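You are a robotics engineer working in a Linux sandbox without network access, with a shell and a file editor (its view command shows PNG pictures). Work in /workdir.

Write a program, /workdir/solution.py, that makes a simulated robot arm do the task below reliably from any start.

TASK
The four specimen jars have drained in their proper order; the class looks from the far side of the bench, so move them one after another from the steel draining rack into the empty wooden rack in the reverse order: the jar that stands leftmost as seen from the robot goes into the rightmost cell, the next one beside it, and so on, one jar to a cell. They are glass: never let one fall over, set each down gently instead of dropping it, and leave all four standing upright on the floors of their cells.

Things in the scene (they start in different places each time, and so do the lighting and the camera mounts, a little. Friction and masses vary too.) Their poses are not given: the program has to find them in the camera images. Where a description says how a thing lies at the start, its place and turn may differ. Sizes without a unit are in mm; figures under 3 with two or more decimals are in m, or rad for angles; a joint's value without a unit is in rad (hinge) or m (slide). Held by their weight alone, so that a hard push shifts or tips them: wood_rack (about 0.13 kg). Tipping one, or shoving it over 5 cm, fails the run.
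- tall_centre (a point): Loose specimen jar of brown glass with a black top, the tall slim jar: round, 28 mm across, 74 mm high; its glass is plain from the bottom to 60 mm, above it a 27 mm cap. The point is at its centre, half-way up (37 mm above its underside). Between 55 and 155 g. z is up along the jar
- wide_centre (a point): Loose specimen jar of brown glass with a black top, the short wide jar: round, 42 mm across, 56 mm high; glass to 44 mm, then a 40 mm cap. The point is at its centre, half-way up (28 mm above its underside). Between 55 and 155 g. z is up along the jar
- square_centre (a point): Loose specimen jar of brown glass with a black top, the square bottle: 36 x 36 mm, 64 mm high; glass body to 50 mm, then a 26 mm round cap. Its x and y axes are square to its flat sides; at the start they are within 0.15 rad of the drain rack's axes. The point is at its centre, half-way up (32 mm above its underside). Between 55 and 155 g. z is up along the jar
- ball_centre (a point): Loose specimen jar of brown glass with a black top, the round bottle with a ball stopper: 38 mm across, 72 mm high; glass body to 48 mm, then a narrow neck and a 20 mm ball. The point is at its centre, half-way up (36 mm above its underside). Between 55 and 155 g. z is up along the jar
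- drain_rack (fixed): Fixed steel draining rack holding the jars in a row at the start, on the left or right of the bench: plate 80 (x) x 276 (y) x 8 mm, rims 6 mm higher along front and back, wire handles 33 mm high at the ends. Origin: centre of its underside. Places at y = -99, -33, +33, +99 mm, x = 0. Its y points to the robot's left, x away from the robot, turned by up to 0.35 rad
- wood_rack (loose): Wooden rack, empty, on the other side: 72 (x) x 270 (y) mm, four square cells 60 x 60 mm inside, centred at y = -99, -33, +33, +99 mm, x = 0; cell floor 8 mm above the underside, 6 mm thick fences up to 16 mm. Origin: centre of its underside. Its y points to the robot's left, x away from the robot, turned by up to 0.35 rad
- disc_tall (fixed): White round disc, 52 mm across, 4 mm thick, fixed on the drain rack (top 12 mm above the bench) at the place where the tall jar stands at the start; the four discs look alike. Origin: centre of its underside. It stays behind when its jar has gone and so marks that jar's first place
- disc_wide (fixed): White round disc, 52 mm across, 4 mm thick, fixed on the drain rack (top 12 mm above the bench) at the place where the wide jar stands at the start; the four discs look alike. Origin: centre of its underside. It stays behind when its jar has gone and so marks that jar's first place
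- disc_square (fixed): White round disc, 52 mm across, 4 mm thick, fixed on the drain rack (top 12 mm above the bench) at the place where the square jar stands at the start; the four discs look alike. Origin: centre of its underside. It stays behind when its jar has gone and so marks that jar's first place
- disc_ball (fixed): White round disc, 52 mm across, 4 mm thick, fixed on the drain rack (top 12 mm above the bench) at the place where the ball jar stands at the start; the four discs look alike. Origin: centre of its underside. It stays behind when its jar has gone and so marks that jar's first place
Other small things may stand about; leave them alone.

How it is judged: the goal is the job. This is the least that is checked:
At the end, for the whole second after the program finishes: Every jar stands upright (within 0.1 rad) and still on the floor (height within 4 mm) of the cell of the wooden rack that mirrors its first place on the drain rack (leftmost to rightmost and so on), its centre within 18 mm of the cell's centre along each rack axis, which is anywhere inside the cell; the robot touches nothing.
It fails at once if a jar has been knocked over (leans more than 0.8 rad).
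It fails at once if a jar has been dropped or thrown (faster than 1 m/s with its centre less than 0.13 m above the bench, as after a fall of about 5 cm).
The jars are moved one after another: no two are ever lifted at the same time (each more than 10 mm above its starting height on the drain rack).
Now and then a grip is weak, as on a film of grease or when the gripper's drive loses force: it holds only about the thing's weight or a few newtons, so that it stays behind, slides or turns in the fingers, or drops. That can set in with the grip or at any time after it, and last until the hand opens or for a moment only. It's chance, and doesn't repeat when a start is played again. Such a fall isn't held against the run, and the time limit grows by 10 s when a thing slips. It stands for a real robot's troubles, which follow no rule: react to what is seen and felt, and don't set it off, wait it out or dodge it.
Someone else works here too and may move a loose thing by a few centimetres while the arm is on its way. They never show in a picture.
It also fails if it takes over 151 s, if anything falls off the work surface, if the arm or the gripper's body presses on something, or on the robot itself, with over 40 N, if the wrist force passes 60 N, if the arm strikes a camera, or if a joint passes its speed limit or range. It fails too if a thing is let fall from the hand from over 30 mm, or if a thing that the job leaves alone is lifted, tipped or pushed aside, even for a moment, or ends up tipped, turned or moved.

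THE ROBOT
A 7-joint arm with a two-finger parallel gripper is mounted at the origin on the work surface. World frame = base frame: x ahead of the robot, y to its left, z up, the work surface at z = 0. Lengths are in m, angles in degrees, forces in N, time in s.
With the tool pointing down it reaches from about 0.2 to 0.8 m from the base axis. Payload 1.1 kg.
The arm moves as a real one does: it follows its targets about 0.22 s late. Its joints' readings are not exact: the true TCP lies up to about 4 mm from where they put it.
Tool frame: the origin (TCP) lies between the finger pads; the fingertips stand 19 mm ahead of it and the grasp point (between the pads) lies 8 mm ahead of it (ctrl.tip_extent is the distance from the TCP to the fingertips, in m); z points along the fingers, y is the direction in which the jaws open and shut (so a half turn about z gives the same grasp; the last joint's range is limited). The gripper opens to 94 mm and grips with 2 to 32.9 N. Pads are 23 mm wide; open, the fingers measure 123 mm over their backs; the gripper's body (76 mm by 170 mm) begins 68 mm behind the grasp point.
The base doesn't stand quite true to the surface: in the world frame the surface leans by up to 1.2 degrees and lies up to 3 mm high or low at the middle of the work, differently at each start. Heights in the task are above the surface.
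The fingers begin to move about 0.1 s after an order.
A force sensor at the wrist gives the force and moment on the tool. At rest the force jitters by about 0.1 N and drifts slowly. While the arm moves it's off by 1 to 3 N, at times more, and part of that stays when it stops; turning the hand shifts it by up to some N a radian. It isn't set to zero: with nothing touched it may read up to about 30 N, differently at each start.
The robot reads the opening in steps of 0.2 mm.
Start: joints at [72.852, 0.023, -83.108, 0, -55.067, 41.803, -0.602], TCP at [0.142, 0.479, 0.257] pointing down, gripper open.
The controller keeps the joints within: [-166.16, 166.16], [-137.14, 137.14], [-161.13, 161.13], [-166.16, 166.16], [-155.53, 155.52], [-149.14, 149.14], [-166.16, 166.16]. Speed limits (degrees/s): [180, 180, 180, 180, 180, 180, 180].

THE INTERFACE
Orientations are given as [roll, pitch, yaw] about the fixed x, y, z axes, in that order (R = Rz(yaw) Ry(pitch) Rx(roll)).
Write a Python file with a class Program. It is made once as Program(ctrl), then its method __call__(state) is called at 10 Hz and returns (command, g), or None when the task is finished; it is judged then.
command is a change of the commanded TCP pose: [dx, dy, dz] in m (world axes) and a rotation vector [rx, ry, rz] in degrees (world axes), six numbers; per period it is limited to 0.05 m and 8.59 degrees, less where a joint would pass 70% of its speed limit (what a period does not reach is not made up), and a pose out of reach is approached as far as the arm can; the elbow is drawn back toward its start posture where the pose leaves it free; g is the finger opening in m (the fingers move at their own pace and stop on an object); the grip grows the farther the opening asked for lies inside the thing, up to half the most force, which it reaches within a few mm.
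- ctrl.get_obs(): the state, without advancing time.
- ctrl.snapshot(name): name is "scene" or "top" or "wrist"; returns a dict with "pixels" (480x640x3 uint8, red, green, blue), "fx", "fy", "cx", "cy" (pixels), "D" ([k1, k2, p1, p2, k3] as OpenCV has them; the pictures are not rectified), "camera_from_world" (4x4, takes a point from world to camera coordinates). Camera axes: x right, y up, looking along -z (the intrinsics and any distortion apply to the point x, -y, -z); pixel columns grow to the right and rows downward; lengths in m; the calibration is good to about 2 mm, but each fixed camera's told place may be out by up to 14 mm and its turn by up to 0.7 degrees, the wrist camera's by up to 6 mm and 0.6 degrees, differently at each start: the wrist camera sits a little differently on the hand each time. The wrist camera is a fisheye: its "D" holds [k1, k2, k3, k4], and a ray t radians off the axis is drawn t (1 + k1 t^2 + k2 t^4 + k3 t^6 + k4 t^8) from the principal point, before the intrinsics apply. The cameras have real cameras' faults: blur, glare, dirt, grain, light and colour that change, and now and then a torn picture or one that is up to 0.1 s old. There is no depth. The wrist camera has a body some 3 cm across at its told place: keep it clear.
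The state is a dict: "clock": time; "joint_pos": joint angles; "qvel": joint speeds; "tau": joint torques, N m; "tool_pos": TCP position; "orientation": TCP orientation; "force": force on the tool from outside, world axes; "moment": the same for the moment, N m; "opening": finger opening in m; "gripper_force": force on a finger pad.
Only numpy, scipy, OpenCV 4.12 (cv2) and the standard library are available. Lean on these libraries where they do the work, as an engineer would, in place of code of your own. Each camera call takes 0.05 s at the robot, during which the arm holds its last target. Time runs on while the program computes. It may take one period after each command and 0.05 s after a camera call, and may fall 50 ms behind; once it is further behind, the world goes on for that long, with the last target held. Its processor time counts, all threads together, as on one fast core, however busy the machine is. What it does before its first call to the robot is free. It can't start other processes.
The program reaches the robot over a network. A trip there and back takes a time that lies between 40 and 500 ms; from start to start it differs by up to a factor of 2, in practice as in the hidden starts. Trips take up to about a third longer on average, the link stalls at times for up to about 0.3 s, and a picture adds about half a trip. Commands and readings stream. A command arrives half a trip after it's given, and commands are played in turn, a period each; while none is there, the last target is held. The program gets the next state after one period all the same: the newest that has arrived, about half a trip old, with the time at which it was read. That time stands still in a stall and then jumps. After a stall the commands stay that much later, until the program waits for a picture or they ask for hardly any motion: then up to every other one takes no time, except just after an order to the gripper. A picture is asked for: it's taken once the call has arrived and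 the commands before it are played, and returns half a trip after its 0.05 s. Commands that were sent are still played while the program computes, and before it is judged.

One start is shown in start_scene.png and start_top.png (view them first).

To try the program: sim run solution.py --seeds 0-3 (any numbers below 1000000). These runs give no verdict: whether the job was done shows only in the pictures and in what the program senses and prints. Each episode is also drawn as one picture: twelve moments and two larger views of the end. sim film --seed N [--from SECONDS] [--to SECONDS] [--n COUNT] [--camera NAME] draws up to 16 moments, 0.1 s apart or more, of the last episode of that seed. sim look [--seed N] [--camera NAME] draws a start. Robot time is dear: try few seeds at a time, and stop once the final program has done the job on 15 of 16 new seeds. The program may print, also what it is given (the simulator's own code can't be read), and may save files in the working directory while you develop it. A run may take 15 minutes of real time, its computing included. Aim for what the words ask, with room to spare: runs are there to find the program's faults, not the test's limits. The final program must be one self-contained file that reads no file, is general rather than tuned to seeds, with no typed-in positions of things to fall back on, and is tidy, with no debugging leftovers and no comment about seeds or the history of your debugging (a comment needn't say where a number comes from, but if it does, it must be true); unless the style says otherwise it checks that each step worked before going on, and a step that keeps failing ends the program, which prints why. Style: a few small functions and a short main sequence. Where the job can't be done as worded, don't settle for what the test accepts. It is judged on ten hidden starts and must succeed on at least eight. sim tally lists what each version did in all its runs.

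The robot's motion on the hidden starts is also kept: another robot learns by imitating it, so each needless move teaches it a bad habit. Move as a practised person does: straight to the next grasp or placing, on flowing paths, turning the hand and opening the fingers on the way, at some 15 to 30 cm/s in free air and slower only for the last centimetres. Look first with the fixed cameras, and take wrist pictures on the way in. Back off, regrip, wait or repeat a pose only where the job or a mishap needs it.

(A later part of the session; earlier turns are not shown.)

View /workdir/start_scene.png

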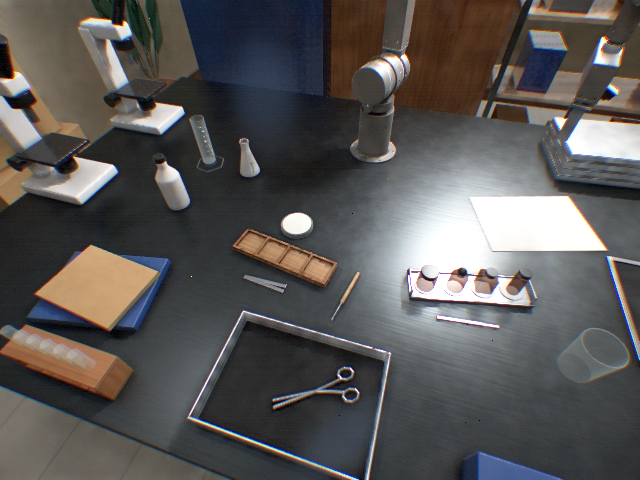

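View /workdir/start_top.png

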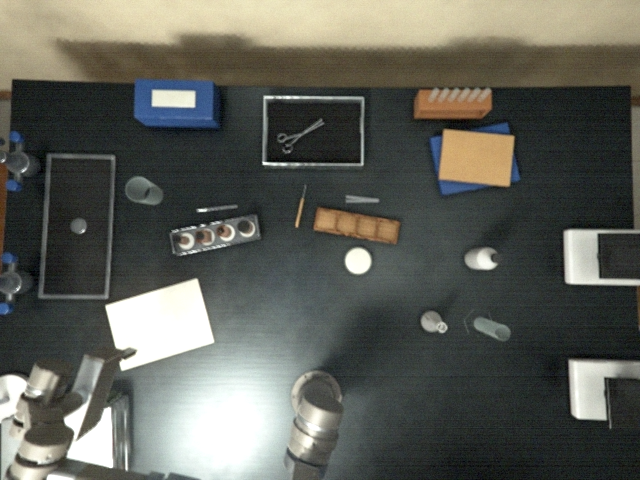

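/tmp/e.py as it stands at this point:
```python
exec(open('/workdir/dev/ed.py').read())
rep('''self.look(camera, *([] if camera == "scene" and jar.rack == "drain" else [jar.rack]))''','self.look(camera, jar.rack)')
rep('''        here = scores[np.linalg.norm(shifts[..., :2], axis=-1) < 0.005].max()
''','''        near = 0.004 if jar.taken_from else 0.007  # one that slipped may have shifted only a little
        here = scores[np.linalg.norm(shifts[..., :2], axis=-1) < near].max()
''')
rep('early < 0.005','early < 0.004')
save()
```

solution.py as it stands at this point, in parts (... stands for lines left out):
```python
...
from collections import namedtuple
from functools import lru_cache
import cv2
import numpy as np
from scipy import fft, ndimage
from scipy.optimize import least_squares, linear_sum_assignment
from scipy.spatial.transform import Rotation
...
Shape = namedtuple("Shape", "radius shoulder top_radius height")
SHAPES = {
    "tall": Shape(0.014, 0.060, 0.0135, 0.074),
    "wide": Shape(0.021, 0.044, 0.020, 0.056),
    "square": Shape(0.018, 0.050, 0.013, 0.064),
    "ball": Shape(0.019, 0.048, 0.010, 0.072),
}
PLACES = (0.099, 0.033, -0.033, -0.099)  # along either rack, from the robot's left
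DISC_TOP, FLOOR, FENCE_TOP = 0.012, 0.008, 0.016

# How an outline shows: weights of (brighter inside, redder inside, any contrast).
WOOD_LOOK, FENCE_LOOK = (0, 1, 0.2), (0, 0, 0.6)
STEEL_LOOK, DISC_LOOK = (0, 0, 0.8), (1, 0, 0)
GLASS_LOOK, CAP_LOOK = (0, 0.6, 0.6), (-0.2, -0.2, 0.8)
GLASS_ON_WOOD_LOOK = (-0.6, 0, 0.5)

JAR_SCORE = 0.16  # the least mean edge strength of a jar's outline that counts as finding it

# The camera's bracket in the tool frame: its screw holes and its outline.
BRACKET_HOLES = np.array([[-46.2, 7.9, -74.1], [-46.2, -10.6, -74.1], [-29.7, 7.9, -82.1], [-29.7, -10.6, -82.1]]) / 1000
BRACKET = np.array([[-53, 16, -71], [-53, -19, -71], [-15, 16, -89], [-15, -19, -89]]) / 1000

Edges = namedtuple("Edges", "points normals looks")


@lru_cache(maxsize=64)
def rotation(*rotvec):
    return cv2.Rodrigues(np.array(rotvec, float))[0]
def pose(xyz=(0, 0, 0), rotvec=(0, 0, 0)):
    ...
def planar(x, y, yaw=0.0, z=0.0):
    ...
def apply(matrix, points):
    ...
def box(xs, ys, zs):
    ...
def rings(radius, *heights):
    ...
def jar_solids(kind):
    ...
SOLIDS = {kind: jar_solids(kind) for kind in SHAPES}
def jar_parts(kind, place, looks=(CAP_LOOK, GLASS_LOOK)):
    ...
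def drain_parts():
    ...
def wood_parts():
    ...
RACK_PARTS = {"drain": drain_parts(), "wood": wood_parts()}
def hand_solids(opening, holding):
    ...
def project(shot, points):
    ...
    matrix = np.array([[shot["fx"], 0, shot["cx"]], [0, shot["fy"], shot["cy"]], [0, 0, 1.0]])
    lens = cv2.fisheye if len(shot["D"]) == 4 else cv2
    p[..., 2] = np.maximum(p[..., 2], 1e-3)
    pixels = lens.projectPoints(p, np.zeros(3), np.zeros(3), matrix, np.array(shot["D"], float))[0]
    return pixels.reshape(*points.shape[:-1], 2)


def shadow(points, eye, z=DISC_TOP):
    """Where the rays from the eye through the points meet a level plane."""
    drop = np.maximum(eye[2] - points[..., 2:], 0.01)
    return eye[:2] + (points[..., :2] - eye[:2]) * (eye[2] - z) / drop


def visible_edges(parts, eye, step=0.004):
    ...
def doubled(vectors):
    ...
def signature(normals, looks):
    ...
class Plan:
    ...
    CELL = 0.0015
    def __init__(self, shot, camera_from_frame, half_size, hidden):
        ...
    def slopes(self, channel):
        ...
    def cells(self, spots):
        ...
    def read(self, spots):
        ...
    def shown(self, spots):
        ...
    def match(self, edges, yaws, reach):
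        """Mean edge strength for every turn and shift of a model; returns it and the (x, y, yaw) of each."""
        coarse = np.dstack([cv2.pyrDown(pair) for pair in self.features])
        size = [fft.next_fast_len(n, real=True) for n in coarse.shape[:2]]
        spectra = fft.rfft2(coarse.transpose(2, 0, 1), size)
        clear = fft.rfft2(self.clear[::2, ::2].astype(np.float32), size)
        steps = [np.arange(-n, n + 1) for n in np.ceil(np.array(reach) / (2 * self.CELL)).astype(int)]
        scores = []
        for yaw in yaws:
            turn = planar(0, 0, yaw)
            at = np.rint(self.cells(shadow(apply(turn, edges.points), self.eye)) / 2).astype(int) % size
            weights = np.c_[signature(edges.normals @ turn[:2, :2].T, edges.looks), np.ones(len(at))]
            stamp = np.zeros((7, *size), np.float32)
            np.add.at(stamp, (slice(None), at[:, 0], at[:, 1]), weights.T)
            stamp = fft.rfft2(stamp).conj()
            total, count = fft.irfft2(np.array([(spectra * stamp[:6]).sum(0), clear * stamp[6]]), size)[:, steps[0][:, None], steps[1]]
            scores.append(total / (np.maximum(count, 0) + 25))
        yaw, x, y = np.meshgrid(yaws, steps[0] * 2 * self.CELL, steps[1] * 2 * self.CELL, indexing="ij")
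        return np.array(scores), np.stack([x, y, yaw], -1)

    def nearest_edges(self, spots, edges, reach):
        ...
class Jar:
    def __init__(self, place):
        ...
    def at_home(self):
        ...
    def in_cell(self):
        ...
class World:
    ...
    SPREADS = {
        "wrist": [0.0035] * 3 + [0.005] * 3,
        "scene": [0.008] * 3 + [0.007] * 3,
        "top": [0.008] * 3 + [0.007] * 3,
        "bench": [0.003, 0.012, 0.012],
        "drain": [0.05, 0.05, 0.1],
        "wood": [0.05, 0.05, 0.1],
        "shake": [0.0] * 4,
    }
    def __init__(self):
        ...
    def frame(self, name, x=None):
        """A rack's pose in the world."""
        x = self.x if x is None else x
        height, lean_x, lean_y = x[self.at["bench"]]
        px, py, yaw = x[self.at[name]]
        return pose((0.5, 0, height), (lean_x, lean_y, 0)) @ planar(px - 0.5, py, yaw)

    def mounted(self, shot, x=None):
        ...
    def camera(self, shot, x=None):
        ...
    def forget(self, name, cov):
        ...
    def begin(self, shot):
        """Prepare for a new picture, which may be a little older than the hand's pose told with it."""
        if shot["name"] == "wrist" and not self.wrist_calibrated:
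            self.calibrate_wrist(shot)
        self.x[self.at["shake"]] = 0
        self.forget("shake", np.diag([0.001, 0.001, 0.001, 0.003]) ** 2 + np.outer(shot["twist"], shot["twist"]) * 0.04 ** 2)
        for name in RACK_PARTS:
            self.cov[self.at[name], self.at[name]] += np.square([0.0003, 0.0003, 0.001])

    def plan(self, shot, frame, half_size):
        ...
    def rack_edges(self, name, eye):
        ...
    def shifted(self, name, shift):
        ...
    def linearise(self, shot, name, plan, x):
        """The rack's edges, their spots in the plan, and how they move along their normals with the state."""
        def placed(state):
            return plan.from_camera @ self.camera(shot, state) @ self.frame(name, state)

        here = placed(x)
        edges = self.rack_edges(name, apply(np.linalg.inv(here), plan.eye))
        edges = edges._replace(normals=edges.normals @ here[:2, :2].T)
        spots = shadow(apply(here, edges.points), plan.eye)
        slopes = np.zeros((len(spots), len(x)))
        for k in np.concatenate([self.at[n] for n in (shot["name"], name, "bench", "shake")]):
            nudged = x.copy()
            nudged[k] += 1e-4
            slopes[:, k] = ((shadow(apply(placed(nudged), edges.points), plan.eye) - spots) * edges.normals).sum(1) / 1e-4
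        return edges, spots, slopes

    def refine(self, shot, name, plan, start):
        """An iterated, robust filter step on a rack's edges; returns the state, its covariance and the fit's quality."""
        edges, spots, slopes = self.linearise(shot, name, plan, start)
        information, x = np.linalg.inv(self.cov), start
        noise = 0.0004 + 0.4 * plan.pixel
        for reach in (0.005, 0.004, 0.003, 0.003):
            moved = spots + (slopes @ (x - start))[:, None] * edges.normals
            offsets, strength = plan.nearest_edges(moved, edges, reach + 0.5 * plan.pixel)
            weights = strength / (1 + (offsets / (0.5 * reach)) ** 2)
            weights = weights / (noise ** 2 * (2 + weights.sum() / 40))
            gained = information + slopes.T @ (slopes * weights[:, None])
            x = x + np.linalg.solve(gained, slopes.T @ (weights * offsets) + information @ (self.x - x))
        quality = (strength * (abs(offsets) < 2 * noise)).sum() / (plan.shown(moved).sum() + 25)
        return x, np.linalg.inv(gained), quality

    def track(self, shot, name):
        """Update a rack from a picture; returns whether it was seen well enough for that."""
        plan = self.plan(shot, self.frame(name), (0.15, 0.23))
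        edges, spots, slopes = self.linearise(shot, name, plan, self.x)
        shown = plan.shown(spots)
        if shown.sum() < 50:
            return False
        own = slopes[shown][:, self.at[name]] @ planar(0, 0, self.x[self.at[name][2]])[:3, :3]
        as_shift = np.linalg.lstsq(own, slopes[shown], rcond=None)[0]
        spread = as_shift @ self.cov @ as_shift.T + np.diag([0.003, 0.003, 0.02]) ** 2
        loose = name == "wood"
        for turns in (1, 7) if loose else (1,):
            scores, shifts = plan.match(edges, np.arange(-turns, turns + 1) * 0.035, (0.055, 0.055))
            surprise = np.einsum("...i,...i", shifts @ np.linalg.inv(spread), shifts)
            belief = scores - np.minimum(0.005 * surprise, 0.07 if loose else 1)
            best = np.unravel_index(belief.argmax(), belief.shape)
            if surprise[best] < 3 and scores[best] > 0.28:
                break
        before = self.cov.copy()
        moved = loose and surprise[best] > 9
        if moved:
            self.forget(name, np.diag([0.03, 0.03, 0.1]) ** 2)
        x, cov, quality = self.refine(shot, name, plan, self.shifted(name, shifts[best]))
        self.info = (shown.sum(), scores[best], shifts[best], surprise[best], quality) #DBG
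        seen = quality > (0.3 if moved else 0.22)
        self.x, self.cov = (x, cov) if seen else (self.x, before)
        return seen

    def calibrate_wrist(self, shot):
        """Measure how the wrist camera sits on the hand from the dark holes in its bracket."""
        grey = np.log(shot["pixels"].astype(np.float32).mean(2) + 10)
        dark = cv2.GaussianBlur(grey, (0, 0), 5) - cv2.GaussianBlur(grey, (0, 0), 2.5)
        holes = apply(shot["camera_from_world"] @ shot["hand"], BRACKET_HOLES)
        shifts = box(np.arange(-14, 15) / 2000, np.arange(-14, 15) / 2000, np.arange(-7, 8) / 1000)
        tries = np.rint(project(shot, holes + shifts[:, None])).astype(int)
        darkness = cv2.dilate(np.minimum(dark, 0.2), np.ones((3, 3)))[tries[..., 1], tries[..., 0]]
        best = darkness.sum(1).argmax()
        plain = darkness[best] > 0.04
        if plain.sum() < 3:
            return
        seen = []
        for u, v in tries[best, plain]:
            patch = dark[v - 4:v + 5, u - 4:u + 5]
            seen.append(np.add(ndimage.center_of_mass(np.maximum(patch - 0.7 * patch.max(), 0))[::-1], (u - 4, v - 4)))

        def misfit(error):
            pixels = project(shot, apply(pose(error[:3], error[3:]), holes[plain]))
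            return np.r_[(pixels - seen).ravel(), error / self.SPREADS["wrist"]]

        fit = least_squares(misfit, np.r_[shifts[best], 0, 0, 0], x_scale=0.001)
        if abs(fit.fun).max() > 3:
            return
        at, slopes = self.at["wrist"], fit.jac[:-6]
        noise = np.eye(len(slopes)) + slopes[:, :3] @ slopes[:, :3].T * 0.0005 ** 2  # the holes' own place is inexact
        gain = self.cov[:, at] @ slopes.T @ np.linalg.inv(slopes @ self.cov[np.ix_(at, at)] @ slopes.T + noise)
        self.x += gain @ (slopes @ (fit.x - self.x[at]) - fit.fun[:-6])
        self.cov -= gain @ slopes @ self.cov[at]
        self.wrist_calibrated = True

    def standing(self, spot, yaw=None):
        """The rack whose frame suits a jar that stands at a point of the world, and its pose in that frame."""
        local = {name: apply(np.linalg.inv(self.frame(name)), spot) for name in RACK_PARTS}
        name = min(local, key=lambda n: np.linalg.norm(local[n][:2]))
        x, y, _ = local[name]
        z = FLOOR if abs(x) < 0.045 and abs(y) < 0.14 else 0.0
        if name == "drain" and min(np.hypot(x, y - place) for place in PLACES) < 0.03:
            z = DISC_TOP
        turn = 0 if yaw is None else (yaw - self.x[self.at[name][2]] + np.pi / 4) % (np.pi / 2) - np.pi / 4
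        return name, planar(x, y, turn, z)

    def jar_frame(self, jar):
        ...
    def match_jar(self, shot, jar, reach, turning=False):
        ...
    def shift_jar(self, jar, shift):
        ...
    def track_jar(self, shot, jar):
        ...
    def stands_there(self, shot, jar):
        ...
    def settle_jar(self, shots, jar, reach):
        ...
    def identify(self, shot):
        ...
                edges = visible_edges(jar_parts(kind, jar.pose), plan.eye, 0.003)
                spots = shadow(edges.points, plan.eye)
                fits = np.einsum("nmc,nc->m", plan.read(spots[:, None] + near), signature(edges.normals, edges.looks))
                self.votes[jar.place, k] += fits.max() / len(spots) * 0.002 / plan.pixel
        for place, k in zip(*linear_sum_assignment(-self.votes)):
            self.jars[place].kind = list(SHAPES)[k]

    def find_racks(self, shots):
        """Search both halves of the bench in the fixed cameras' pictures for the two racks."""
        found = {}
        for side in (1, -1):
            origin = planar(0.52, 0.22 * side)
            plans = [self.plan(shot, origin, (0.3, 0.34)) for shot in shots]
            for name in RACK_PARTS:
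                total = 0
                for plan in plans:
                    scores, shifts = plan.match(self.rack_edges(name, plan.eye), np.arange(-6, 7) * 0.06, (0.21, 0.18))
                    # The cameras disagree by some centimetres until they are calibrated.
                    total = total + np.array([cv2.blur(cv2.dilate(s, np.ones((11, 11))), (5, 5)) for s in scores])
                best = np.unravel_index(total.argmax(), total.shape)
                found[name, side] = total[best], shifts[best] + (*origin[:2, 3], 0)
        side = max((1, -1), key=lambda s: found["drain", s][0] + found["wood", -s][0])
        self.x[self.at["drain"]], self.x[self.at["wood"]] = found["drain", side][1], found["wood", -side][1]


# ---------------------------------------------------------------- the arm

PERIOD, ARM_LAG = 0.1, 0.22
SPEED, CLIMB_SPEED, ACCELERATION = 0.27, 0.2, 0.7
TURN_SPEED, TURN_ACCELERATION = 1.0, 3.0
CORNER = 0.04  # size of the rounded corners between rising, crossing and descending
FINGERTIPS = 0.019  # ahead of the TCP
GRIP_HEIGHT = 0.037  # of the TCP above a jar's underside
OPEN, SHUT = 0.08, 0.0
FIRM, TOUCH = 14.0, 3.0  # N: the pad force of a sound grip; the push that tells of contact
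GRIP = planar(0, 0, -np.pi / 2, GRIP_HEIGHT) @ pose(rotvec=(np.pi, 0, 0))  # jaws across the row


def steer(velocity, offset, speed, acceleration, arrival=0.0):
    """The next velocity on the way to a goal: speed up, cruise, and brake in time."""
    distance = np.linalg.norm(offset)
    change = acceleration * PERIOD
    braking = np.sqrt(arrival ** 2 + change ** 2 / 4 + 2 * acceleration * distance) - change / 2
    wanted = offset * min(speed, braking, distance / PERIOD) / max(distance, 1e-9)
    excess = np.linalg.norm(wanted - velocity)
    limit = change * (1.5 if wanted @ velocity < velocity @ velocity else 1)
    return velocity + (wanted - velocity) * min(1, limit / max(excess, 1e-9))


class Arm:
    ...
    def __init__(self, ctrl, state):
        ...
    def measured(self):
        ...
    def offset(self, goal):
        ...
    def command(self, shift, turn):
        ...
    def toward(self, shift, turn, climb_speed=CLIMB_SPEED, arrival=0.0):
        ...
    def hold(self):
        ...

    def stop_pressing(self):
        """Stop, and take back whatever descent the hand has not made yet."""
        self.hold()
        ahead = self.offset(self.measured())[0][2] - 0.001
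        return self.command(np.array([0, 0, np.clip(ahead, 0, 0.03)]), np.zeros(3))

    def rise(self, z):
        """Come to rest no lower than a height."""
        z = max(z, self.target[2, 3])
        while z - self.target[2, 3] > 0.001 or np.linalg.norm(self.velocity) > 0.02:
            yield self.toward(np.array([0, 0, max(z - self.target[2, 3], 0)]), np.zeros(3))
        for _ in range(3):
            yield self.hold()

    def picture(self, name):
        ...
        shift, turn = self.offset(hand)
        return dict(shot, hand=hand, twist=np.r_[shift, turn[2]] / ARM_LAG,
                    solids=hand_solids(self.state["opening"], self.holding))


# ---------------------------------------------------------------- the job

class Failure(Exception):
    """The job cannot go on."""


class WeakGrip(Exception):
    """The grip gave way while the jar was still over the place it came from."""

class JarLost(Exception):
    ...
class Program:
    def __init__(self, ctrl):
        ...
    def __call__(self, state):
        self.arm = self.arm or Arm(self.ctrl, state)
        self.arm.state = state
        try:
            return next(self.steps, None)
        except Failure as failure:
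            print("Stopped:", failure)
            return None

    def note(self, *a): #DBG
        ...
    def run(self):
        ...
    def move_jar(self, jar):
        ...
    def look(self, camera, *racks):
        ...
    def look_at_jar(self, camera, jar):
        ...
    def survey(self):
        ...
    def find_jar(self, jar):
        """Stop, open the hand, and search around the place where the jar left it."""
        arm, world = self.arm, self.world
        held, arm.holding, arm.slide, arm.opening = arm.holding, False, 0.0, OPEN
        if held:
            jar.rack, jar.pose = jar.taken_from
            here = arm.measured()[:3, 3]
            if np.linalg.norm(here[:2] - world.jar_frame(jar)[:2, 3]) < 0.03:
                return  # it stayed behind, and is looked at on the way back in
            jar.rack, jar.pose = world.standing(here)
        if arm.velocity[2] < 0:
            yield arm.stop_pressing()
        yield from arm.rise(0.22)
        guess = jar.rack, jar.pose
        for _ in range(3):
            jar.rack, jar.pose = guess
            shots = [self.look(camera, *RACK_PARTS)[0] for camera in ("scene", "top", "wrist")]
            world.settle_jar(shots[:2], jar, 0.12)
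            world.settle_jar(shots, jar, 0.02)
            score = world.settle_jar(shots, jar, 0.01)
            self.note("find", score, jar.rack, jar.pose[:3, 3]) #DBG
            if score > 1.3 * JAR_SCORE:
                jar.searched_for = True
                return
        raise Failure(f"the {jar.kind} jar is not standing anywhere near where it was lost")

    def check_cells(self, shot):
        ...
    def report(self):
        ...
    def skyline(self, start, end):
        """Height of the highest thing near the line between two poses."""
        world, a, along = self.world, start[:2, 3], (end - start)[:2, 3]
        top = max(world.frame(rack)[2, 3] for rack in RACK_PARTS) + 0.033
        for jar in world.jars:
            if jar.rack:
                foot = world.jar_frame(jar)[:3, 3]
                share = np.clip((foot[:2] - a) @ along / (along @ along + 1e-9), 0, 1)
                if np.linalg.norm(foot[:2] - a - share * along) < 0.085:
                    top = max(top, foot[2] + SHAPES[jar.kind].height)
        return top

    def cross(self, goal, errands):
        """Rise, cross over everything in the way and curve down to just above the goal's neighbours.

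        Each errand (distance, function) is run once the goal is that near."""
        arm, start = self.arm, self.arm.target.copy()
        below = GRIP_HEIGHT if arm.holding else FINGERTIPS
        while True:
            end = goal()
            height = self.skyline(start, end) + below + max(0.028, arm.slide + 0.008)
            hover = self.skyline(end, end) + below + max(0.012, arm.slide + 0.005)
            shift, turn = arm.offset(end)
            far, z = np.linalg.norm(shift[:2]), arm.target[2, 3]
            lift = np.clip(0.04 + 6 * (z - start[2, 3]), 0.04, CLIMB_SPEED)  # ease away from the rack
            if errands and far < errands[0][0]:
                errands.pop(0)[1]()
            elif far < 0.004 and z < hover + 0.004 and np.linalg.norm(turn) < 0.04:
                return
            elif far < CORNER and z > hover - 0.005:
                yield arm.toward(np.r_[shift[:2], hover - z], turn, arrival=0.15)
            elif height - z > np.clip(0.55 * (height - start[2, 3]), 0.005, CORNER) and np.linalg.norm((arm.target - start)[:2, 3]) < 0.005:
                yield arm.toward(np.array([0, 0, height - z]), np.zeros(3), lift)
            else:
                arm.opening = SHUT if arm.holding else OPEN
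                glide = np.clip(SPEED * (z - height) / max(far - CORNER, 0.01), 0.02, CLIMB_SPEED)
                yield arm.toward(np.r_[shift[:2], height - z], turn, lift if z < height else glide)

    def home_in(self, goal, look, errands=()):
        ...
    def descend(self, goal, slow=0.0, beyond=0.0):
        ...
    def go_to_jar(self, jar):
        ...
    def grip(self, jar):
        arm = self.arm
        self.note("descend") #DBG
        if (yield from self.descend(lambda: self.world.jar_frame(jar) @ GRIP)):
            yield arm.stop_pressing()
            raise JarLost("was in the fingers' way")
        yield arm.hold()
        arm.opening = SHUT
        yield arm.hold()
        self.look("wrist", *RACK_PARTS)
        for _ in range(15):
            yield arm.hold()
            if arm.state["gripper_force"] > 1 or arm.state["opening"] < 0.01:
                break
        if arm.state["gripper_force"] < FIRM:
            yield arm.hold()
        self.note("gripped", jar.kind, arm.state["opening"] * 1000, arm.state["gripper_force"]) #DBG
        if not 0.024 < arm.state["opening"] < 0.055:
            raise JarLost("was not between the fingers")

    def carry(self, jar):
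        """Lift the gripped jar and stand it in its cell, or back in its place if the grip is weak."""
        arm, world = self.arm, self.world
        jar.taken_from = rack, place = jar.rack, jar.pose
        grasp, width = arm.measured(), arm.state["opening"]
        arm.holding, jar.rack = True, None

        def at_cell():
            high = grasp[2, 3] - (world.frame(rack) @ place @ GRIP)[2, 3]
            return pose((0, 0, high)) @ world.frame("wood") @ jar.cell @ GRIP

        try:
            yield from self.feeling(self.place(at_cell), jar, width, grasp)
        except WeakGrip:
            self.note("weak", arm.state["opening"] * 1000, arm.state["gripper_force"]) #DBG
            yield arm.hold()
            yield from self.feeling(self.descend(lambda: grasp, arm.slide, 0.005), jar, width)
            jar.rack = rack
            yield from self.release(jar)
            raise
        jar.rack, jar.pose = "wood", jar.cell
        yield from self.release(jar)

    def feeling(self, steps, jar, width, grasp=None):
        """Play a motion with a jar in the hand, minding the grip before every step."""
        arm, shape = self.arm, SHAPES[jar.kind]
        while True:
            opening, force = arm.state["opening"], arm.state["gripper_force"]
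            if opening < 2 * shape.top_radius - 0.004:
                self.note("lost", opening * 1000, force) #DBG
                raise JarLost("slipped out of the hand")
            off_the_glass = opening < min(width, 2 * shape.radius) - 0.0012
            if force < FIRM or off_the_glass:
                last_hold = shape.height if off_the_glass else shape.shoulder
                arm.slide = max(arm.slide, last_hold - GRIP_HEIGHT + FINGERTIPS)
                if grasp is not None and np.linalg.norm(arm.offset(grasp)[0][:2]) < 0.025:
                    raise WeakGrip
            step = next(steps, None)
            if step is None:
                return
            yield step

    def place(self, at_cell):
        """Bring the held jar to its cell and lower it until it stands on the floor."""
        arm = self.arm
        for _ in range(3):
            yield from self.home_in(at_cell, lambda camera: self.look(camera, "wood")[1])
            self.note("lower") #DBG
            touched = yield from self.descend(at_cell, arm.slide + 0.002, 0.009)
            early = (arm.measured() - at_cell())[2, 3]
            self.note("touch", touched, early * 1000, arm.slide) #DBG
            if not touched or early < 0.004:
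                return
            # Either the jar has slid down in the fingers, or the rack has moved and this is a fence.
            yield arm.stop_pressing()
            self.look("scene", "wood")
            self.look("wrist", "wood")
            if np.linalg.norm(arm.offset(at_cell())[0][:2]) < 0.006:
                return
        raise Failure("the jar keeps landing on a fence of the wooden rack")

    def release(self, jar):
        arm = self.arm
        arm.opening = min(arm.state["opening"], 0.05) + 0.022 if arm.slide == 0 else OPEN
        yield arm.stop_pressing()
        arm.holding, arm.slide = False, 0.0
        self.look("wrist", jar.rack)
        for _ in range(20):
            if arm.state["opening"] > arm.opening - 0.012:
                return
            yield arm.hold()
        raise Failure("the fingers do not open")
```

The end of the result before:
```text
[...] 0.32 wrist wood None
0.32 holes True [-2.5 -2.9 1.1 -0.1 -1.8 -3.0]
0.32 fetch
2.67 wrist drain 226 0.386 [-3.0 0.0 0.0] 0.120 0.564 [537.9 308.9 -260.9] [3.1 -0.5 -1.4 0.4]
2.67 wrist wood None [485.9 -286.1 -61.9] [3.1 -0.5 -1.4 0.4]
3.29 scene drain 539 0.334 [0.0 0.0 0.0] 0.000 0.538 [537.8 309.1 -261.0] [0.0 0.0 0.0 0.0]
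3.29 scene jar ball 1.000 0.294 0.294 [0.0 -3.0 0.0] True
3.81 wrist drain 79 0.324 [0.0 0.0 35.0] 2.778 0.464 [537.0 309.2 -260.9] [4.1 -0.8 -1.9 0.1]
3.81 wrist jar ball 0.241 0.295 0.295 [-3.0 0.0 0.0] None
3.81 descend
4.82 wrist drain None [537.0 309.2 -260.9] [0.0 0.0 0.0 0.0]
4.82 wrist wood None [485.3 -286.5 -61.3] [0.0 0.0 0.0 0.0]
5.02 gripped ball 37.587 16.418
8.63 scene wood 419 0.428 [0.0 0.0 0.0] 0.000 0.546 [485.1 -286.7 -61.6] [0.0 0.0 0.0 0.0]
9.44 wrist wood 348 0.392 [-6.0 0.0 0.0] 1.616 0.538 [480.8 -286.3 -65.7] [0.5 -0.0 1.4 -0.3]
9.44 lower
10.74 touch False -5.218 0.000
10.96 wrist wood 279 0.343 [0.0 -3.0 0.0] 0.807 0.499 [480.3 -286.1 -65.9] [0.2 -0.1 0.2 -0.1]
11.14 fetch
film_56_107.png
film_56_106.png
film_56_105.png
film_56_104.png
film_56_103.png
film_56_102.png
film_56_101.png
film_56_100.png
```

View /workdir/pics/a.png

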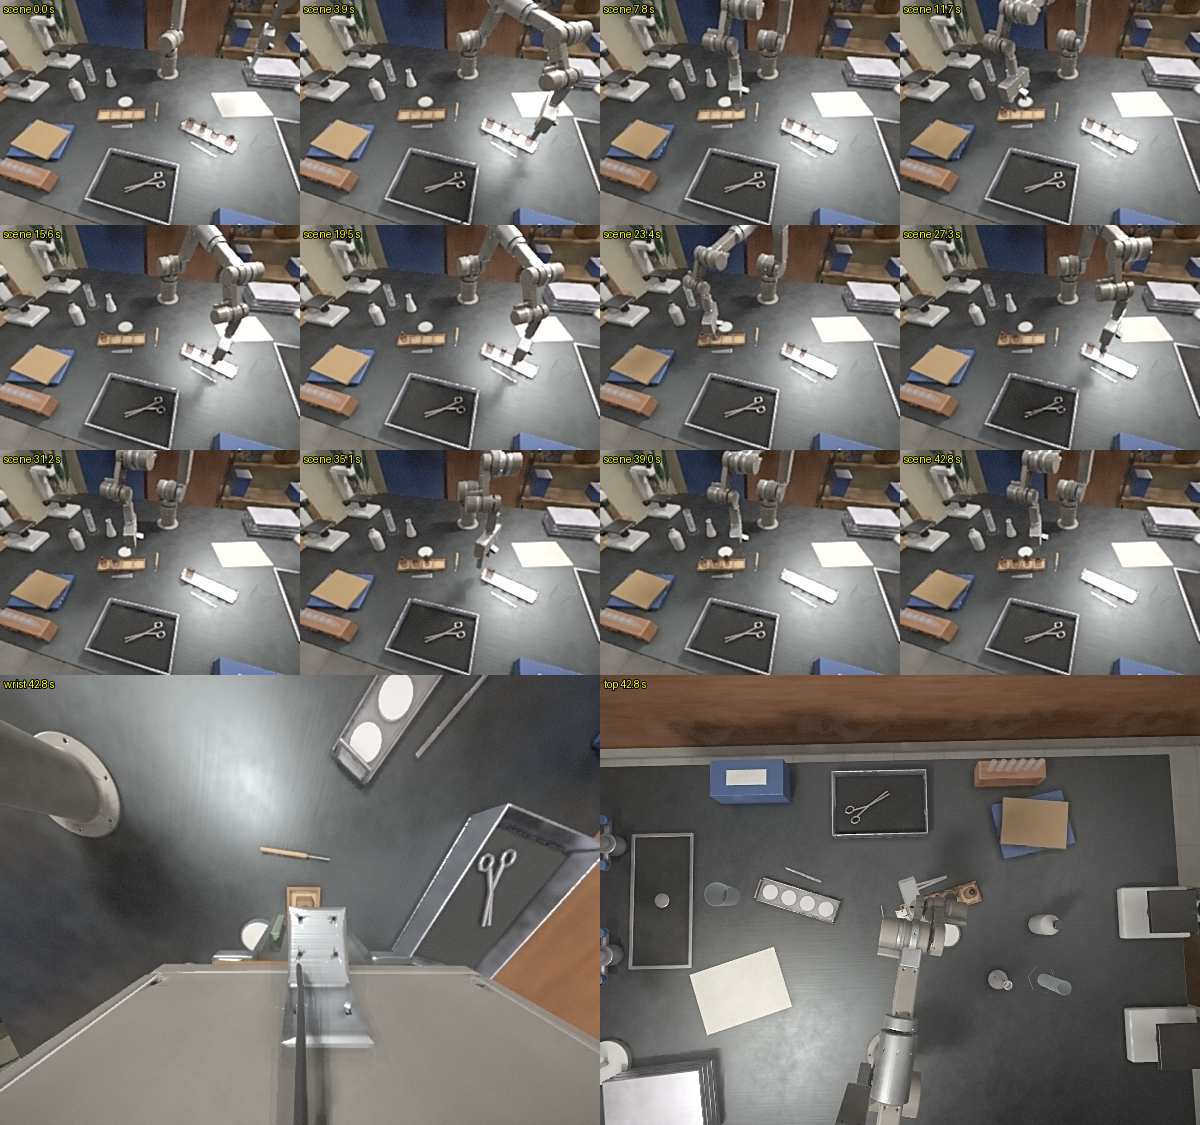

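```bash
cd /workdir; cat > /tmp/e.py <<'E'
exec(open('/workdir/dev/ed.py').read())
rep('''def shadow(points, eye, z=DISC_TOP):
    """Where the rays from the eye through the points meet a level plane."""''','''def shadow(points, eye):
    """Where the rays from the eye through the points meet the level of the discs' tops."""''')
rep('(eye[2] - z) / drop','(eye[2] - DISC_TOP) / drop')
rep(between('BRACKET_HOLES = ','BRACKET = np'),'''BRACKET_HOLES = np.array([[-46.2, 7.9, -74.1], [-46.2, -10.6, -74.1],
                          [-29.7, 7.9, -82.1], [-29.7, -10.6, -82.1]]) / 1000
''')
rep(between('            total, count = fft.irfft2','            scores.append'),'''            sums = fft.irfft2(np.array([(spectra * stamp[:6]).sum(0), clear * stamp[6]]), size)
            total, count = sums[:, steps[0][:, None], steps[1]]
''')
rep(between('        self.forget("shake"','        for name in RACK'),'''        staleness = 0.04 ** 2 * np.outer(shot["twist"], shot["twist"])
        self.forget("shake", np.diag([0.001, 0.001, 0.001, 0.003]) ** 2 + staleness)
''')
rep(between('            slopes[:, k] =','        return edges, spots'),'''            change = shadow(apply(placed(nudged), edges.points), plan.eye) - spots
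            slopes[:, k] = (change * edges.normals).sum(1) / 1e-4
''')
rep('''"""An iterated, robust filter step on a rack's edges; returns the state, its covariance and the fit's quality."""''','''"""An iterated, robust filter step on a rack's edges: the new state, its covariance, the fit's quality."""''')
rep(between('            seen.append(np.add(ndimage','\n\n'),'''            row, column = ndimage.center_of_mass(np.maximum(patch - 0.7 * patch.max(), 0))
            seen.append((u - 4 + column, v - 4 + row))''')
rep('''        own = slopes[shown]''','''        # Express all that is uncertain as a shift of the rack, to judge how surprising a match is.
        own = slopes[shown]''')
rep('''        for turns in (1, 7) if loose else (1,):''','''        for turns in (1, 7) if loose else (1,):  # large turns are tried only if it is not where expected''')
rep(between('    def find_racks','# ---------------------------------------------------------------- the arm'),'''    def find_racks(self, shots):
        """Search the left and right half of the work area, in the fixed cameras' pictures, for the two racks."""
        found, yaws = {}, np.arange(-6, 7) * 0.06
        for side in (1, -1):
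            middle = planar(WORK_MIDDLE, side * WORK_HALF_WIDTH / 2)
            plans = [self.plan(shot, middle, (0.3, 0.34)) for shot in shots]
            for name in RACK_PARTS:
                total = 0
                for plan in plans:
                    scores, shifts = plan.match(self.rack_edges(name, plan.eye), yaws, (0.22, 0.18))
                    # The cameras disagree by some centimetres until they are calibrated.
                    total = total + np.array([cv2.blur(cv2.dilate(s, np.ones((11, 11))), (5, 5)) for s in scores])
                best = np.unravel_index(total.argmax(), total.shape)
                found[name, side] = total[best], shifts[best] + (*middle[:2, 3], 0)
        side = max((1, -1), key=lambda s: found["drain", s][0] + found["wood", -s][0])
        self.x[self.at["drain"]], self.x[self.at["wood"]] = found["drain", side][1], found["wood", -side][1]


''')
rep('''        return pose((0.5, 0, height), (lean_x, lean_y, 0)) @ planar(px - 0.5, py, yaw)''','''        return pose((WORK_MIDDLE, 0, height), (lean_x, lean_y, 0)) @ planar(px - WORK_MIDDLE, py, yaw)''')
rep('''DISC_TOP, FLOOR, FENCE_TOP = 0.012, 0.008, 0.016
''','''DISC_TOP, FLOOR, FENCE_TOP, HANDLE_TOP = 0.012, 0.008, 0.016, 0.033
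WORK_MIDDLE, WORK_HALF_WIDTH = 0.5, 0.44  # the part of the bench, ahead of the robot, that is searched
''')
rep('for rack in RACK_PARTS) + 0.033','for rack in RACK_PARTS) + HANDLE_TOP')
rep('''            lift = np.clip(0.04 + 6 * (z - start[2, 3]), 0.04, CLIMB_SPEED)  # ease away from the rack
''','''            # Ease away from the rack, and do not strain a weak grip.
            lift = np.clip(0.04 + 6 * (z - start[2, 3]), 0.04, 0.05 if arm.slide else CLIMB_SPEED)
            corner = np.clip(0.55 * (height - start[2, 3]), 0.005, CORNER)
''')
rep('''height - z > np.clip(0.55 * (height - start[2, 3]), 0.005, CORNER) and''','''height - z > corner and''')
rep('''        held, arm.holding, arm.slide, arm.opening = arm.holding, False, 0.0, OPEN
        if held:
            jar.rack, jar.pose = jar.taken_from
            here = arm.measured()[:3, 3]
''','''        held, here = arm.holding, arm.measured()[:3, 3]
        yield arm.let_go(OPEN)
        yield from arm.until_open()
        if held:
            jar.rack, jar.pose = jar.taken_from
''')
rep('''        if arm.velocity[2] < 0:
            yield arm.stop_pressing()
''','')
rep('''            yield arm.stop_pressing()
            raise JarLost("was in''','''            raise JarLost("was in''')
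rep('score > 1.3 * JAR_SCORE','score > 1.5 * JAR_SCORE')
rep('''    def rise(self, z):''','''    def let_go(self, opening):
        self.opening, self.holding, self.slide = opening, False, 0.0
        return self.stop_pressing()

    def until_open(self):
        for _ in range(20):
            if self.state["opening"] > self.opening - 0.012:
                return
            yield self.hold()
        raise Failure("the fingers do not open")

    def rise(self, z):''')
s=s[:s.index('    def release(self')]+'''    def release(self, jar):
        yield self.arm.let_go(min(OPEN, max(self.arm.state["opening"], 2 * SHAPES[jar.kind].radius) + 0.022))
        self.look("wrist", jar.rack)
        yield from self.arm.until_open()
'''
ex=between('class Failure','class Program')
rep(ex,'')
rep('def steer(',ex+'def steer(')
rep('if opening < 2 * shape.top_radius - 0.004:','if opening < min(width, 2 * shape.top_radius) - 0.004:')
rep('''            yield from self.feeling(self.place(at_cell), jar, width, grasp)''','''            yield from self.feeling(self.place(jar, at_cell), jar, width, grasp)''')
rep('def place(self, at_cell)','def place(self, jar, at_cell)')
rep('''            touched = yield from self.descend(at_cell, arm.slide + 0.002, 0.009)''','''            touched = yield from self.descend(at_cell, arm.slide + 0.002, doubt)''')
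rep('''        arm = self.arm
        for _ in range(3):
            yield from self.home_in(at_cell''','''        arm = self.arm
        doubt = 0.013 if jar.place == 0 else 0.009  # the racks' heights are least sure for the first jar
        for _ in range(3):
            yield from self.home_in(at_cell''')
save()
E
python3 /tmp/e.py; python3 - <<'E'
import pickle,glob,numpy as np
res=[]
for f in glob.glob('data/l_*'):
    d=pickle.load(open(f,'rb')); L=d['log']; N=[(float(n.split()[0]),n.split()[1]) for n in d['notes']]
    for k,(t,w) in enumerate(N):
        if w not in('descend','lower'): continue
        t1=next((a for a,b in N[k+1:] if b in('touch','gripped','lost')),None)
        if t1 is None: continue
        t1-=.6 if w=='descend' else .45
        S=[s for s,r,T in L if t<=s['clock']<=t1]; F=[s['force'][2] for s in S]; Z=[s['tool_pos'][2] for s in S]
        a=[F[i]-np.median(F[max(0,i-7):i+1]) for i in range(1,len(S)) if Z[i-1]-Z[i]<.0015]
        b=[F[i]-np.median(F[max(0,i-7):i+1]) for i in range(1,len(S))]
        res.append((max(a,default=0),max(b,default=0),f,t))
print(len(res)); print(sorted(res)[-6:]); print(sorted(r[1] for r in res)[-6:])
E
sed -n '/^# -* the arm/,$p' solution.py; awk 'length>120' solution.py
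```

```text
175
[(np.float64(0.34604202698962094), np.float64(0.4725810172436775), 'data/l_1669_3208.pkl', 28.73), (np.float64(0.3643082103442703), np.float64(0.3643082103442703), 'data/l_2059_2866.pkl', 10.9), (np.float64(0.45874623186096475), np.float64(0.45874623186096475), 'data/l_1695_3605.pkl', 25.87), (np.float64(0.5543147496619654), np.float64(0.5543147496619654), 'data/l_1859_3524.pkl', 5.44), (np.float64(0.5697375009061716), np.float64(0.5697375009061716), 'data/l_1669_3208.pkl', 5.13), (np.float64(0.6194629430095477), np.float64(0.6194629430095477), 'data/l_1436_3334.pkl', 20.39)]
[np.float64(1.3201749556277633), np.float64(1.409217927584001), np.float64(1.438210068025411), np.float64(1.651695340273133), np.float64(1.689101914092851), np.float64(1.9638077262278086)]
# ---------------------------------------------------------------- the arm

PERIOD, ARM_LAG = 0.1, 0.22
SPEED, CLIMB_SPEED, ACCELERATION = 0.27, 0.2, 0.7
TURN_SPEED, TURN_ACCELERATION = 1.0, 3.0
CORNER = 0.04  # size of the rounded corners between rising, crossing and descending
FINGERTIPS = 0.019  # ahead of the TCP
GRIP_HEIGHT = 0.037  # of the TCP above a jar's underside
OPEN, SHUT = 0.08, 0.0
FIRM, TOUCH = 14.0, 3.0  # N: the pad force of a sound grip; the push that tells of contact
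GRIP = planar(0, 0, -np.pi / 2, GRIP_HEIGHT) @ pose(rotvec=(np.pi, 0, 0))  # jaws across the row


class Failure(Exception):
    """The job cannot go on."""


class WeakGrip(Exception):
    """The grip gave way while the jar was still over the place it came from."""


class JarLost(Exception):
    """The jar is neither in the hand nor known to be where it was."""


def steer(velocity, offset, speed, acceleration, arrival=0.0):
    """The next velocity on the way to a goal: speed up, cruise, and brake in time."""
    distance = np.linalg.norm(offset)
    change = acceleration * PERIOD
    braking = np.sqrt(arrival ** 2 + change ** 2 / 4 + 2 * acceleration * distance) - change / 2
    wanted = offset * min(speed, braking, distance / PERIOD) / max(distance, 1e-9)
    excess = np.linalg.norm(wanted - velocity)
    limit = change * (1.5 if wanted @ velocity < velocity @ velocity else 1)
    return velocity + (wanted - velocity) * min(1, limit / max(excess, 1e-9))


class Arm:
    """Keeps the commanded pose and moves it smoothly, one command per period."""

    def __init__(self, ctrl, state):
        self.ctrl, self.state = ctrl, state
        self.target = self.measured()
        self.velocity, self.spin = np.zeros(3), np.zeros(3)
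        self.opening = OPEN
        self.holding = False
        self.slide = 0.0  # how far the held jar may have slid down
        self.tool_from_camera = None

    def measured(self):
        turn = Rotation.from_euler("xyz", self.state["orientation"], degrees=True)
        return pose(self.state["tool_pos"], turn.as_rotvec())

    def offset(self, goal):
        """Shift and turn from the commanded pose to a goal."""
        return goal[:3, 3] - self.target[:3, 3], cv2.Rodrigues(goal[:3, :3] @ self.target[:3, :3].T)[0].ravel()

    def command(self, shift, turn):
        self.target[:3, 3] += shift
        self.target[:3, :3] = pose(rotvec=turn)[:3, :3] @ self.target[:3, :3]
        return np.r_[shift, np.degrees(turn)], self.opening

    def toward(self, shift, turn, climb_speed=CLIMB_SPEED, arrival=0.0):
        self.velocity[:2] = steer(self.velocity[:2], shift[:2], SPEED, ACCELERATION)
        self.velocity[2:] = steer(self.velocity[2:], shift[2:], climb_speed, ACCELERATION, arrival)
        self.spin = steer(self.spin, turn, TURN_SPEED, TURN_ACCELERATION)
        return self.command(self.velocity * PERIOD, self.spin * PERIOD)

    def hold(self):
        self.velocity[:], self.spin[:] = 0, 0
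        return self.command(np.zeros(3), np.zeros(3))

    def stop_pressing(self):
        """Stop, and take back whatever descent the hand has not made yet."""
        self.hold()
        ahead = self.offset(self.measured())[0][2] - 0.001
        return self.command(np.array([0, 0, np.clip(ahead, 0, 0.03)]), np.zeros(3))

    def let_go(self, opening):
        self.opening, self.holding, self.slide = opening, False, 0.0
        return self.stop_pressing()

    def until_open(self):
        for _ in range(20):
            if self.state["opening"] > self.opening - 0.012:
                return
            yield self.hold()
        raise Failure("the fingers do not open")

    def rise(self, z):
        """Come to rest no lower than a height."""
        z = max(z, self.target[2, 3])
        while z - self.target[2, 3] > 0.001 or np.linalg.norm(self.velocity) > 0.02:
            yield self.toward(np.array([0, 0, max(z - self.target[2, 3], 0)]), np.zeros(3))
        for _ in range(3):
            yield self.hold()

    def picture(self, name):
        """A snapshot, with the hand's pose, motion and shape at that moment."""
        shot = dict(self.ctrl.snapshot(name), name=name)
        shot["camera_from_world"] = np.array(shot["camera_from_world"], float)
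        self.state = self.ctrl.get_obs()
        hand = self.measured()
        if name == "wrist":
            if self.tool_from_camera is None:
                self.tool_from_camera = np.linalg.inv(shot["camera_from_world"] @ hand)
            hand = np.linalg.inv(self.tool_from_camera @ shot["camera_from_world"])
        shift, turn = self.offset(hand)
        return dict(shot, hand=hand, twist=np.r_[shift, turn[2]] / ARM_LAG,
                    solids=hand_solids(self.state["opening"], self.holding))


# ---------------------------------------------------------------- the job

class Program:
    def __init__(self, ctrl):
        self.ctrl, self.arm, self.world = ctrl, None, World()
        self.steps = self.run()

    def __call__(self, state):
        self.arm = self.arm or Arm(self.ctrl, state)
        self.arm.state = state
        try:
            return next(self.steps, None)
        except Failure as failure:
            print("Stopped:", failure)
            return None

    def note(self, *a): #DBG
        pass #DBG

    def run(self):
        self.survey()
        for jar in self.world.jars:
            yield from self.move_jar(jar)
        yield from self.arm.rise(self.skyline(self.arm.target, self.arm.target) + FINGERTIPS + 0.025)
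        self.report()

    def move_jar(self, jar):
        """Take a jar to its cell, starting afresh after a mishap."""
        beside_it = False
        for _ in range(5):
            try:
                if not beside_it:
                    yield from self.go_to_jar(jar)
                beside_it = False
                yield from self.grip(jar)
                yield from self.carry(jar)
                return
            except WeakGrip:
                print(f"The grip on the {jar.kind} jar was weak: gripping again.")
                beside_it = True
            except JarLost as mishap:
                print(f"The {jar.kind} jar {mishap}: looking for it.")
                yield from self.find_jar(jar)
                if jar.in_cell:
                    return
        raise Failure(f"the {jar.kind} jar could not be moved in five tries")

    # ---- looking

    def look(self, camera, *racks):
        """Take a picture and update racks from it; returns it and whether they were all seen."""
        shot = self.arm.picture(camera)
        self.world.begin(shot)
        seen = []
        for rack in racks:
            self.world.info = None #DBG
            seen.append(self.world.track(shot, rack))
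            self.note(camera, rack, self.world.info, self.world.x[self.world.at[rack]], self.world.x[-4:]) #DBG
        return shot, all(seen)

    def look_at_jar(self, camera, jar):
        shot, _ = self.look(camera, jar.rack)
        seen = self.world.track_jar(shot, jar)
        self.note(camera, "jar", jar.kind, self.world.info, seen) #DBG
        if camera == "scene":
            self.check_cells(shot)
        return seen

    def survey(self):
        """Find the racks with the fixed cameras and tell the jars apart."""
        for _ in range(4):
            world = self.world = World()
            shots = [self.arm.picture(camera) for camera in ("scene", "top", "wrist")]
            world.find_racks(shots[:2])
            seen = set()
            for shot in shots:
                world.begin(shot)
                for rack in RACK_PARTS:
                    world.info = None #DBG
                    if world.track(shot, rack):
                        seen.add(rack)
                    self.note(shot["name"], rack, world.info) #DBG
                world.identify(shot)
            self.note("holes", world.wrist_calibrated, world.x[:6]) #DBG
            if len(seen) == 2:
                return
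        raise Failure("the two racks were not found in the pictures")

    def find_jar(self, jar):
        """Stop, open the hand, and search around the place where the jar left it."""
        arm, world = self.arm, self.world
        held, here = arm.holding, arm.measured()[:3, 3]
        yield arm.let_go(OPEN)
        yield from arm.until_open()
        if held:
            jar.rack, jar.pose = jar.taken_from
            if np.linalg.norm(here[:2] - world.jar_frame(jar)[:2, 3]) < 0.03:
                return  # it stayed behind, and is looked at on the way back in
            jar.rack, jar.pose = world.standing(here)
        yield from arm.rise(0.22)
        guess = jar.rack, jar.pose
        for _ in range(3):
            jar.rack, jar.pose = guess
            shots = [self.look(camera, *RACK_PARTS)[0] for camera in ("scene", "top", "wrist")]
            world.settle_jar(shots[:2], jar, 0.12)
            world.settle_jar(shots, jar, 0.02)
            score = world.settle_jar(shots, jar, 0.01)
            self.note("find", score, jar.rack, jar.pose[:3, 3]) #DBG
            if score > 1.5 * JAR_SCORE:
                jar.searched_for = True
                return
        raise Failure(f"the {jar.kind} jar is not standing anywhere near where it was lost")

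    def check_cells(self, shot):
        """Confirm in a picture that the jars set down so far stand in their cells."""
        for jar in self.world.jars:
            if jar.in_cell and not jar.seen_in_cell:
                self.world.info = None #DBG
                jar.seen_in_cell = self.world.stands_there(shot, jar)
                self.note("end", "jar", jar.kind, self.world.info, jar.seen_in_cell) #DBG

    def report(self):
        self.check_cells(self.look("scene", "wood")[0])
        for jar in self.world.jars:
            verdict = "seen standing there" if jar.seen_in_cell else "NOT confirmed by the camera"
            print(f"The {jar.kind} jar was set in cell {4 - jar.place} from the left: {verdict}.")

    # ---- moving

    def skyline(self, start, end):
        """Height of the highest thing near the line between two poses."""
        world, a, along = self.world, start[:2, 3], (end - start)[:2, 3]
        top = max(world.frame(rack)[2, 3] for rack in RACK_PARTS) + HANDLE_TOP
        for jar in world.jars:
            if jar.rack:
                foot = world.jar_frame(jar)[:3, 3]
                share = np.clip((foot[:2] - a) @ along / (along @ along + 1e-9), 0, 1)
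                if np.linalg.norm(foot[:2] - a - share * along) < 0.085:
                    top = max(top, foot[2] + SHAPES[jar.kind].height)
        return top

    def cross(self, goal, errands):
        """Rise, cross over everything in the way and curve down to just above the goal's neighbours.

        Each errand (distance, function) is run once the goal is that near."""
        arm, start = self.arm, self.arm.target.copy()
        below = GRIP_HEIGHT if arm.holding else FINGERTIPS
        while True:
            end = goal()
            height = self.skyline(start, end) + below + max(0.028, arm.slide + 0.008)
            hover = self.skyline(end, end) + below + max(0.012, arm.slide + 0.005)
            shift, turn = arm.offset(end)
            far, z = np.linalg.norm(shift[:2]), arm.target[2, 3]
            # Ease away from the rack, and do not strain a weak grip.
            lift = np.clip(0.04 + 6 * (z - start[2, 3]), 0.04, 0.05 if arm.slide else CLIMB_SPEED)
            corner = np.clip(0.55 * (height - start[2, 3]), 0.005, CORNER)
            if errands and far < errands[0][0]:
                errands.pop(0)[1]()
            elif far < 0.004 and z < hover + 0.004 and np.linalg.norm(turn) < 0.04:
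                return
            elif far < CORNER and z > hover - 0.005:
                yield arm.toward(np.r_[shift[:2], hover - z], turn, arrival=0.15)
            elif height - z > corner and np.linalg.norm((arm.target - start)[:2, 3]) < 0.005:
                yield arm.toward(np.array([0, 0, height - z]), np.zeros(3), lift)
            else:
                arm.opening = SHUT if arm.holding else OPEN
                glide = np.clip(SPEED * (z - height) / max(far - CORNER, 0.01), 0.02, CLIMB_SPEED)
                yield arm.toward(np.r_[shift[:2], height - z], turn, lift if z < height else glide)

    def home_in(self, goal, look, errands=()):
        """Cross to a goal, checking on the way in that it has not moved; returns whether it was seen."""
        for _ in range(4):
            seen = []
            yield from self.cross(goal, [*errands, (0.07, lambda: seen.append(look("scene")))])
            aimed, errands = goal(), ()
            seen.append(look("wrist"))
            if not any(seen):
                seen.append(look("scene"))
            if np.linalg.norm((goal() - aimed)[:2, 3]) < 0.008:
                return any(seen) or False not in seen
        raise Failure("the goal kept moving")

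    def descend(self, goal, slow=0.0, beyond=0.0):
        """Go down to a goal, or slowly beyond it, until something is touched; returns whether it was.

        The last `slow` metres above the goal are taken at the pace of feeling for a surface."""
        arm, pushes, heights = self.arm, [], []
        while True:
            pushes.append(arm.state["force"][2])
            heights.append(arm.state["tool_pos"][2])
            push = pushes[-1] - np.median(pushes[-8:])
            stalled = len(heights) > 1 and heights[-2] - heights[-1] < 0.0015
            if push > 3 * TOUCH or (push > TOUCH and stalled):
                return True
            shift, turn = arm.offset(goal())
            above, aside = -shift[2], np.linalg.norm(shift[:2])
            if above + beyond < 0.0003 and aside < 0.0005:
                return False
            speed = np.clip(3.5 * (above - slow) + 0.02, 0.02 if above > 0.002 else 0.012, 0.16)
            shift[2] = 0 if aside > 0.008 else shift[2] - beyond
            yield arm.toward(shift, turn, speed)

    # ---- handling a jar

    def go_to_jar(self, jar):
        # Before the first grip the wrist camera has not yet seen the racks from near by.
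        errands = [(0.2, lambda: self.look("wrist", *RACK_PARTS))] if jar.place == 0 else []
        self.note("fetch") #DBG
        there = yield from self.home_in(lambda: self.world.jar_frame(jar) @ GRIP,
                                        lambda camera: self.look_at_jar(camera, jar), errands)
        if not there and not jar.searched_for:
            raise JarLost("is not where it was seen")

    def grip(self, jar):
        arm = self.arm
        self.note("descend") #DBG
        if (yield from self.descend(lambda: self.world.jar_frame(jar) @ GRIP)):
            raise JarLost("was in the fingers' way")
        yield arm.hold()
        arm.opening = SHUT
        yield arm.hold()
        self.look("wrist", *RACK_PARTS)
        for _ in range(15):
            yield arm.hold()
            if arm.state["gripper_force"] > 1 or arm.state["opening"] < 0.01:
                break
        if arm.state["gripper_force"] < FIRM:
            yield arm.hold()
        self.note("gripped", jar.kind, arm.state["opening"] * 1000, arm.state["gripper_force"]) #DBG
        if not 0.024 < arm.state["opening"] < 0.055:
            raise JarLost("was not between the fingers")

    def carry(self, jar):
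        """Lift the gripped jar and stand it in its cell, or back in its place if the grip is weak."""
        arm, world = self.arm, self.world
        jar.taken_from = rack, place = jar.rack, jar.pose
        grasp, width = arm.measured(), arm.state["opening"]
        arm.holding, jar.rack = True, None

        def at_cell():
            high = grasp[2, 3] - (world.frame(rack) @ place @ GRIP)[2, 3]
            return pose((0, 0, high)) @ world.frame("wood") @ jar.cell @ GRIP

        try:
            yield from self.feeling(self.place(jar, at_cell), jar, width, grasp)
        except WeakGrip:
            self.note("weak", arm.state["opening"] * 1000, arm.state["gripper_force"]) #DBG
            yield arm.hold()
            yield from self.feeling(self.descend(lambda: grasp, arm.slide, 0.005), jar, width)
            jar.rack = rack
            yield from self.release(jar)
            raise
        jar.rack, jar.pose = "wood", jar.cell
        yield from self.release(jar)

    def feeling(self, steps, jar, width, grasp=None):
        """Play a motion with a jar in the hand, minding the grip before every step."""
        arm, shape = self.arm, SHAPES[jar.kind]
        while True:
            opening, force = arm.state["opening"], arm.state["gripper_force"]
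            if opening < min(width, 2 * shape.top_radius) - 0.004:
                self.note("lost", opening * 1000, force) #DBG
                raise JarLost("slipped out of the hand")
            off_the_glass = opening < min(width, 2 * shape.radius) - 0.0012
            if force < FIRM or off_the_glass:
                last_hold = shape.height if off_the_glass else shape.shoulder
                arm.slide = max(arm.slide, last_hold - GRIP_HEIGHT + FINGERTIPS)
                if grasp is not None and np.linalg.norm(arm.offset(grasp)[0][:2]) < 0.025:
                    raise WeakGrip
            step = next(steps, None)
            if step is None:
                return
            yield step

    def place(self, jar, at_cell):
        """Bring the held jar to its cell and lower it until it stands on the floor."""
        arm = self.arm
        doubt = 0.013 if jar.place == 0 else 0.009  # the racks' heights are least sure for the first jar
        for _ in range(3):
            yield from self.home_in(at_cell, lambda camera: self.look(camera, "wood")[1])
            self.note("lower") #DBG
            touched = yield from self.descend(at_cell, arm.slide + 0.002, doubt)
            early = (arm.measured() - at_cell())[2, 3]
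            self.note("touch", touched, early * 1000, arm.slide) #DBG
            if not touched or early < 0.004:
                return
            # Either the jar has slid down in the fingers, or the rack has moved and this is a fence.
            yield arm.stop_pressing()
            self.look("scene", "wood")
            self.look("wrist", "wood")
            if np.linalg.norm(arm.offset(at_cell())[0][:2]) < 0.006:
                return
        raise Failure("the jar keeps landing on a fence of the wooden rack")

    def release(self, jar):
        yield self.arm.let_go(min(OPEN, max(self.arm.state["opening"], 2 * SHAPES[jar.kind].radius) + 0.022))
        self.look("wrist", jar.rack)
        yield from self.arm.until_open()
```

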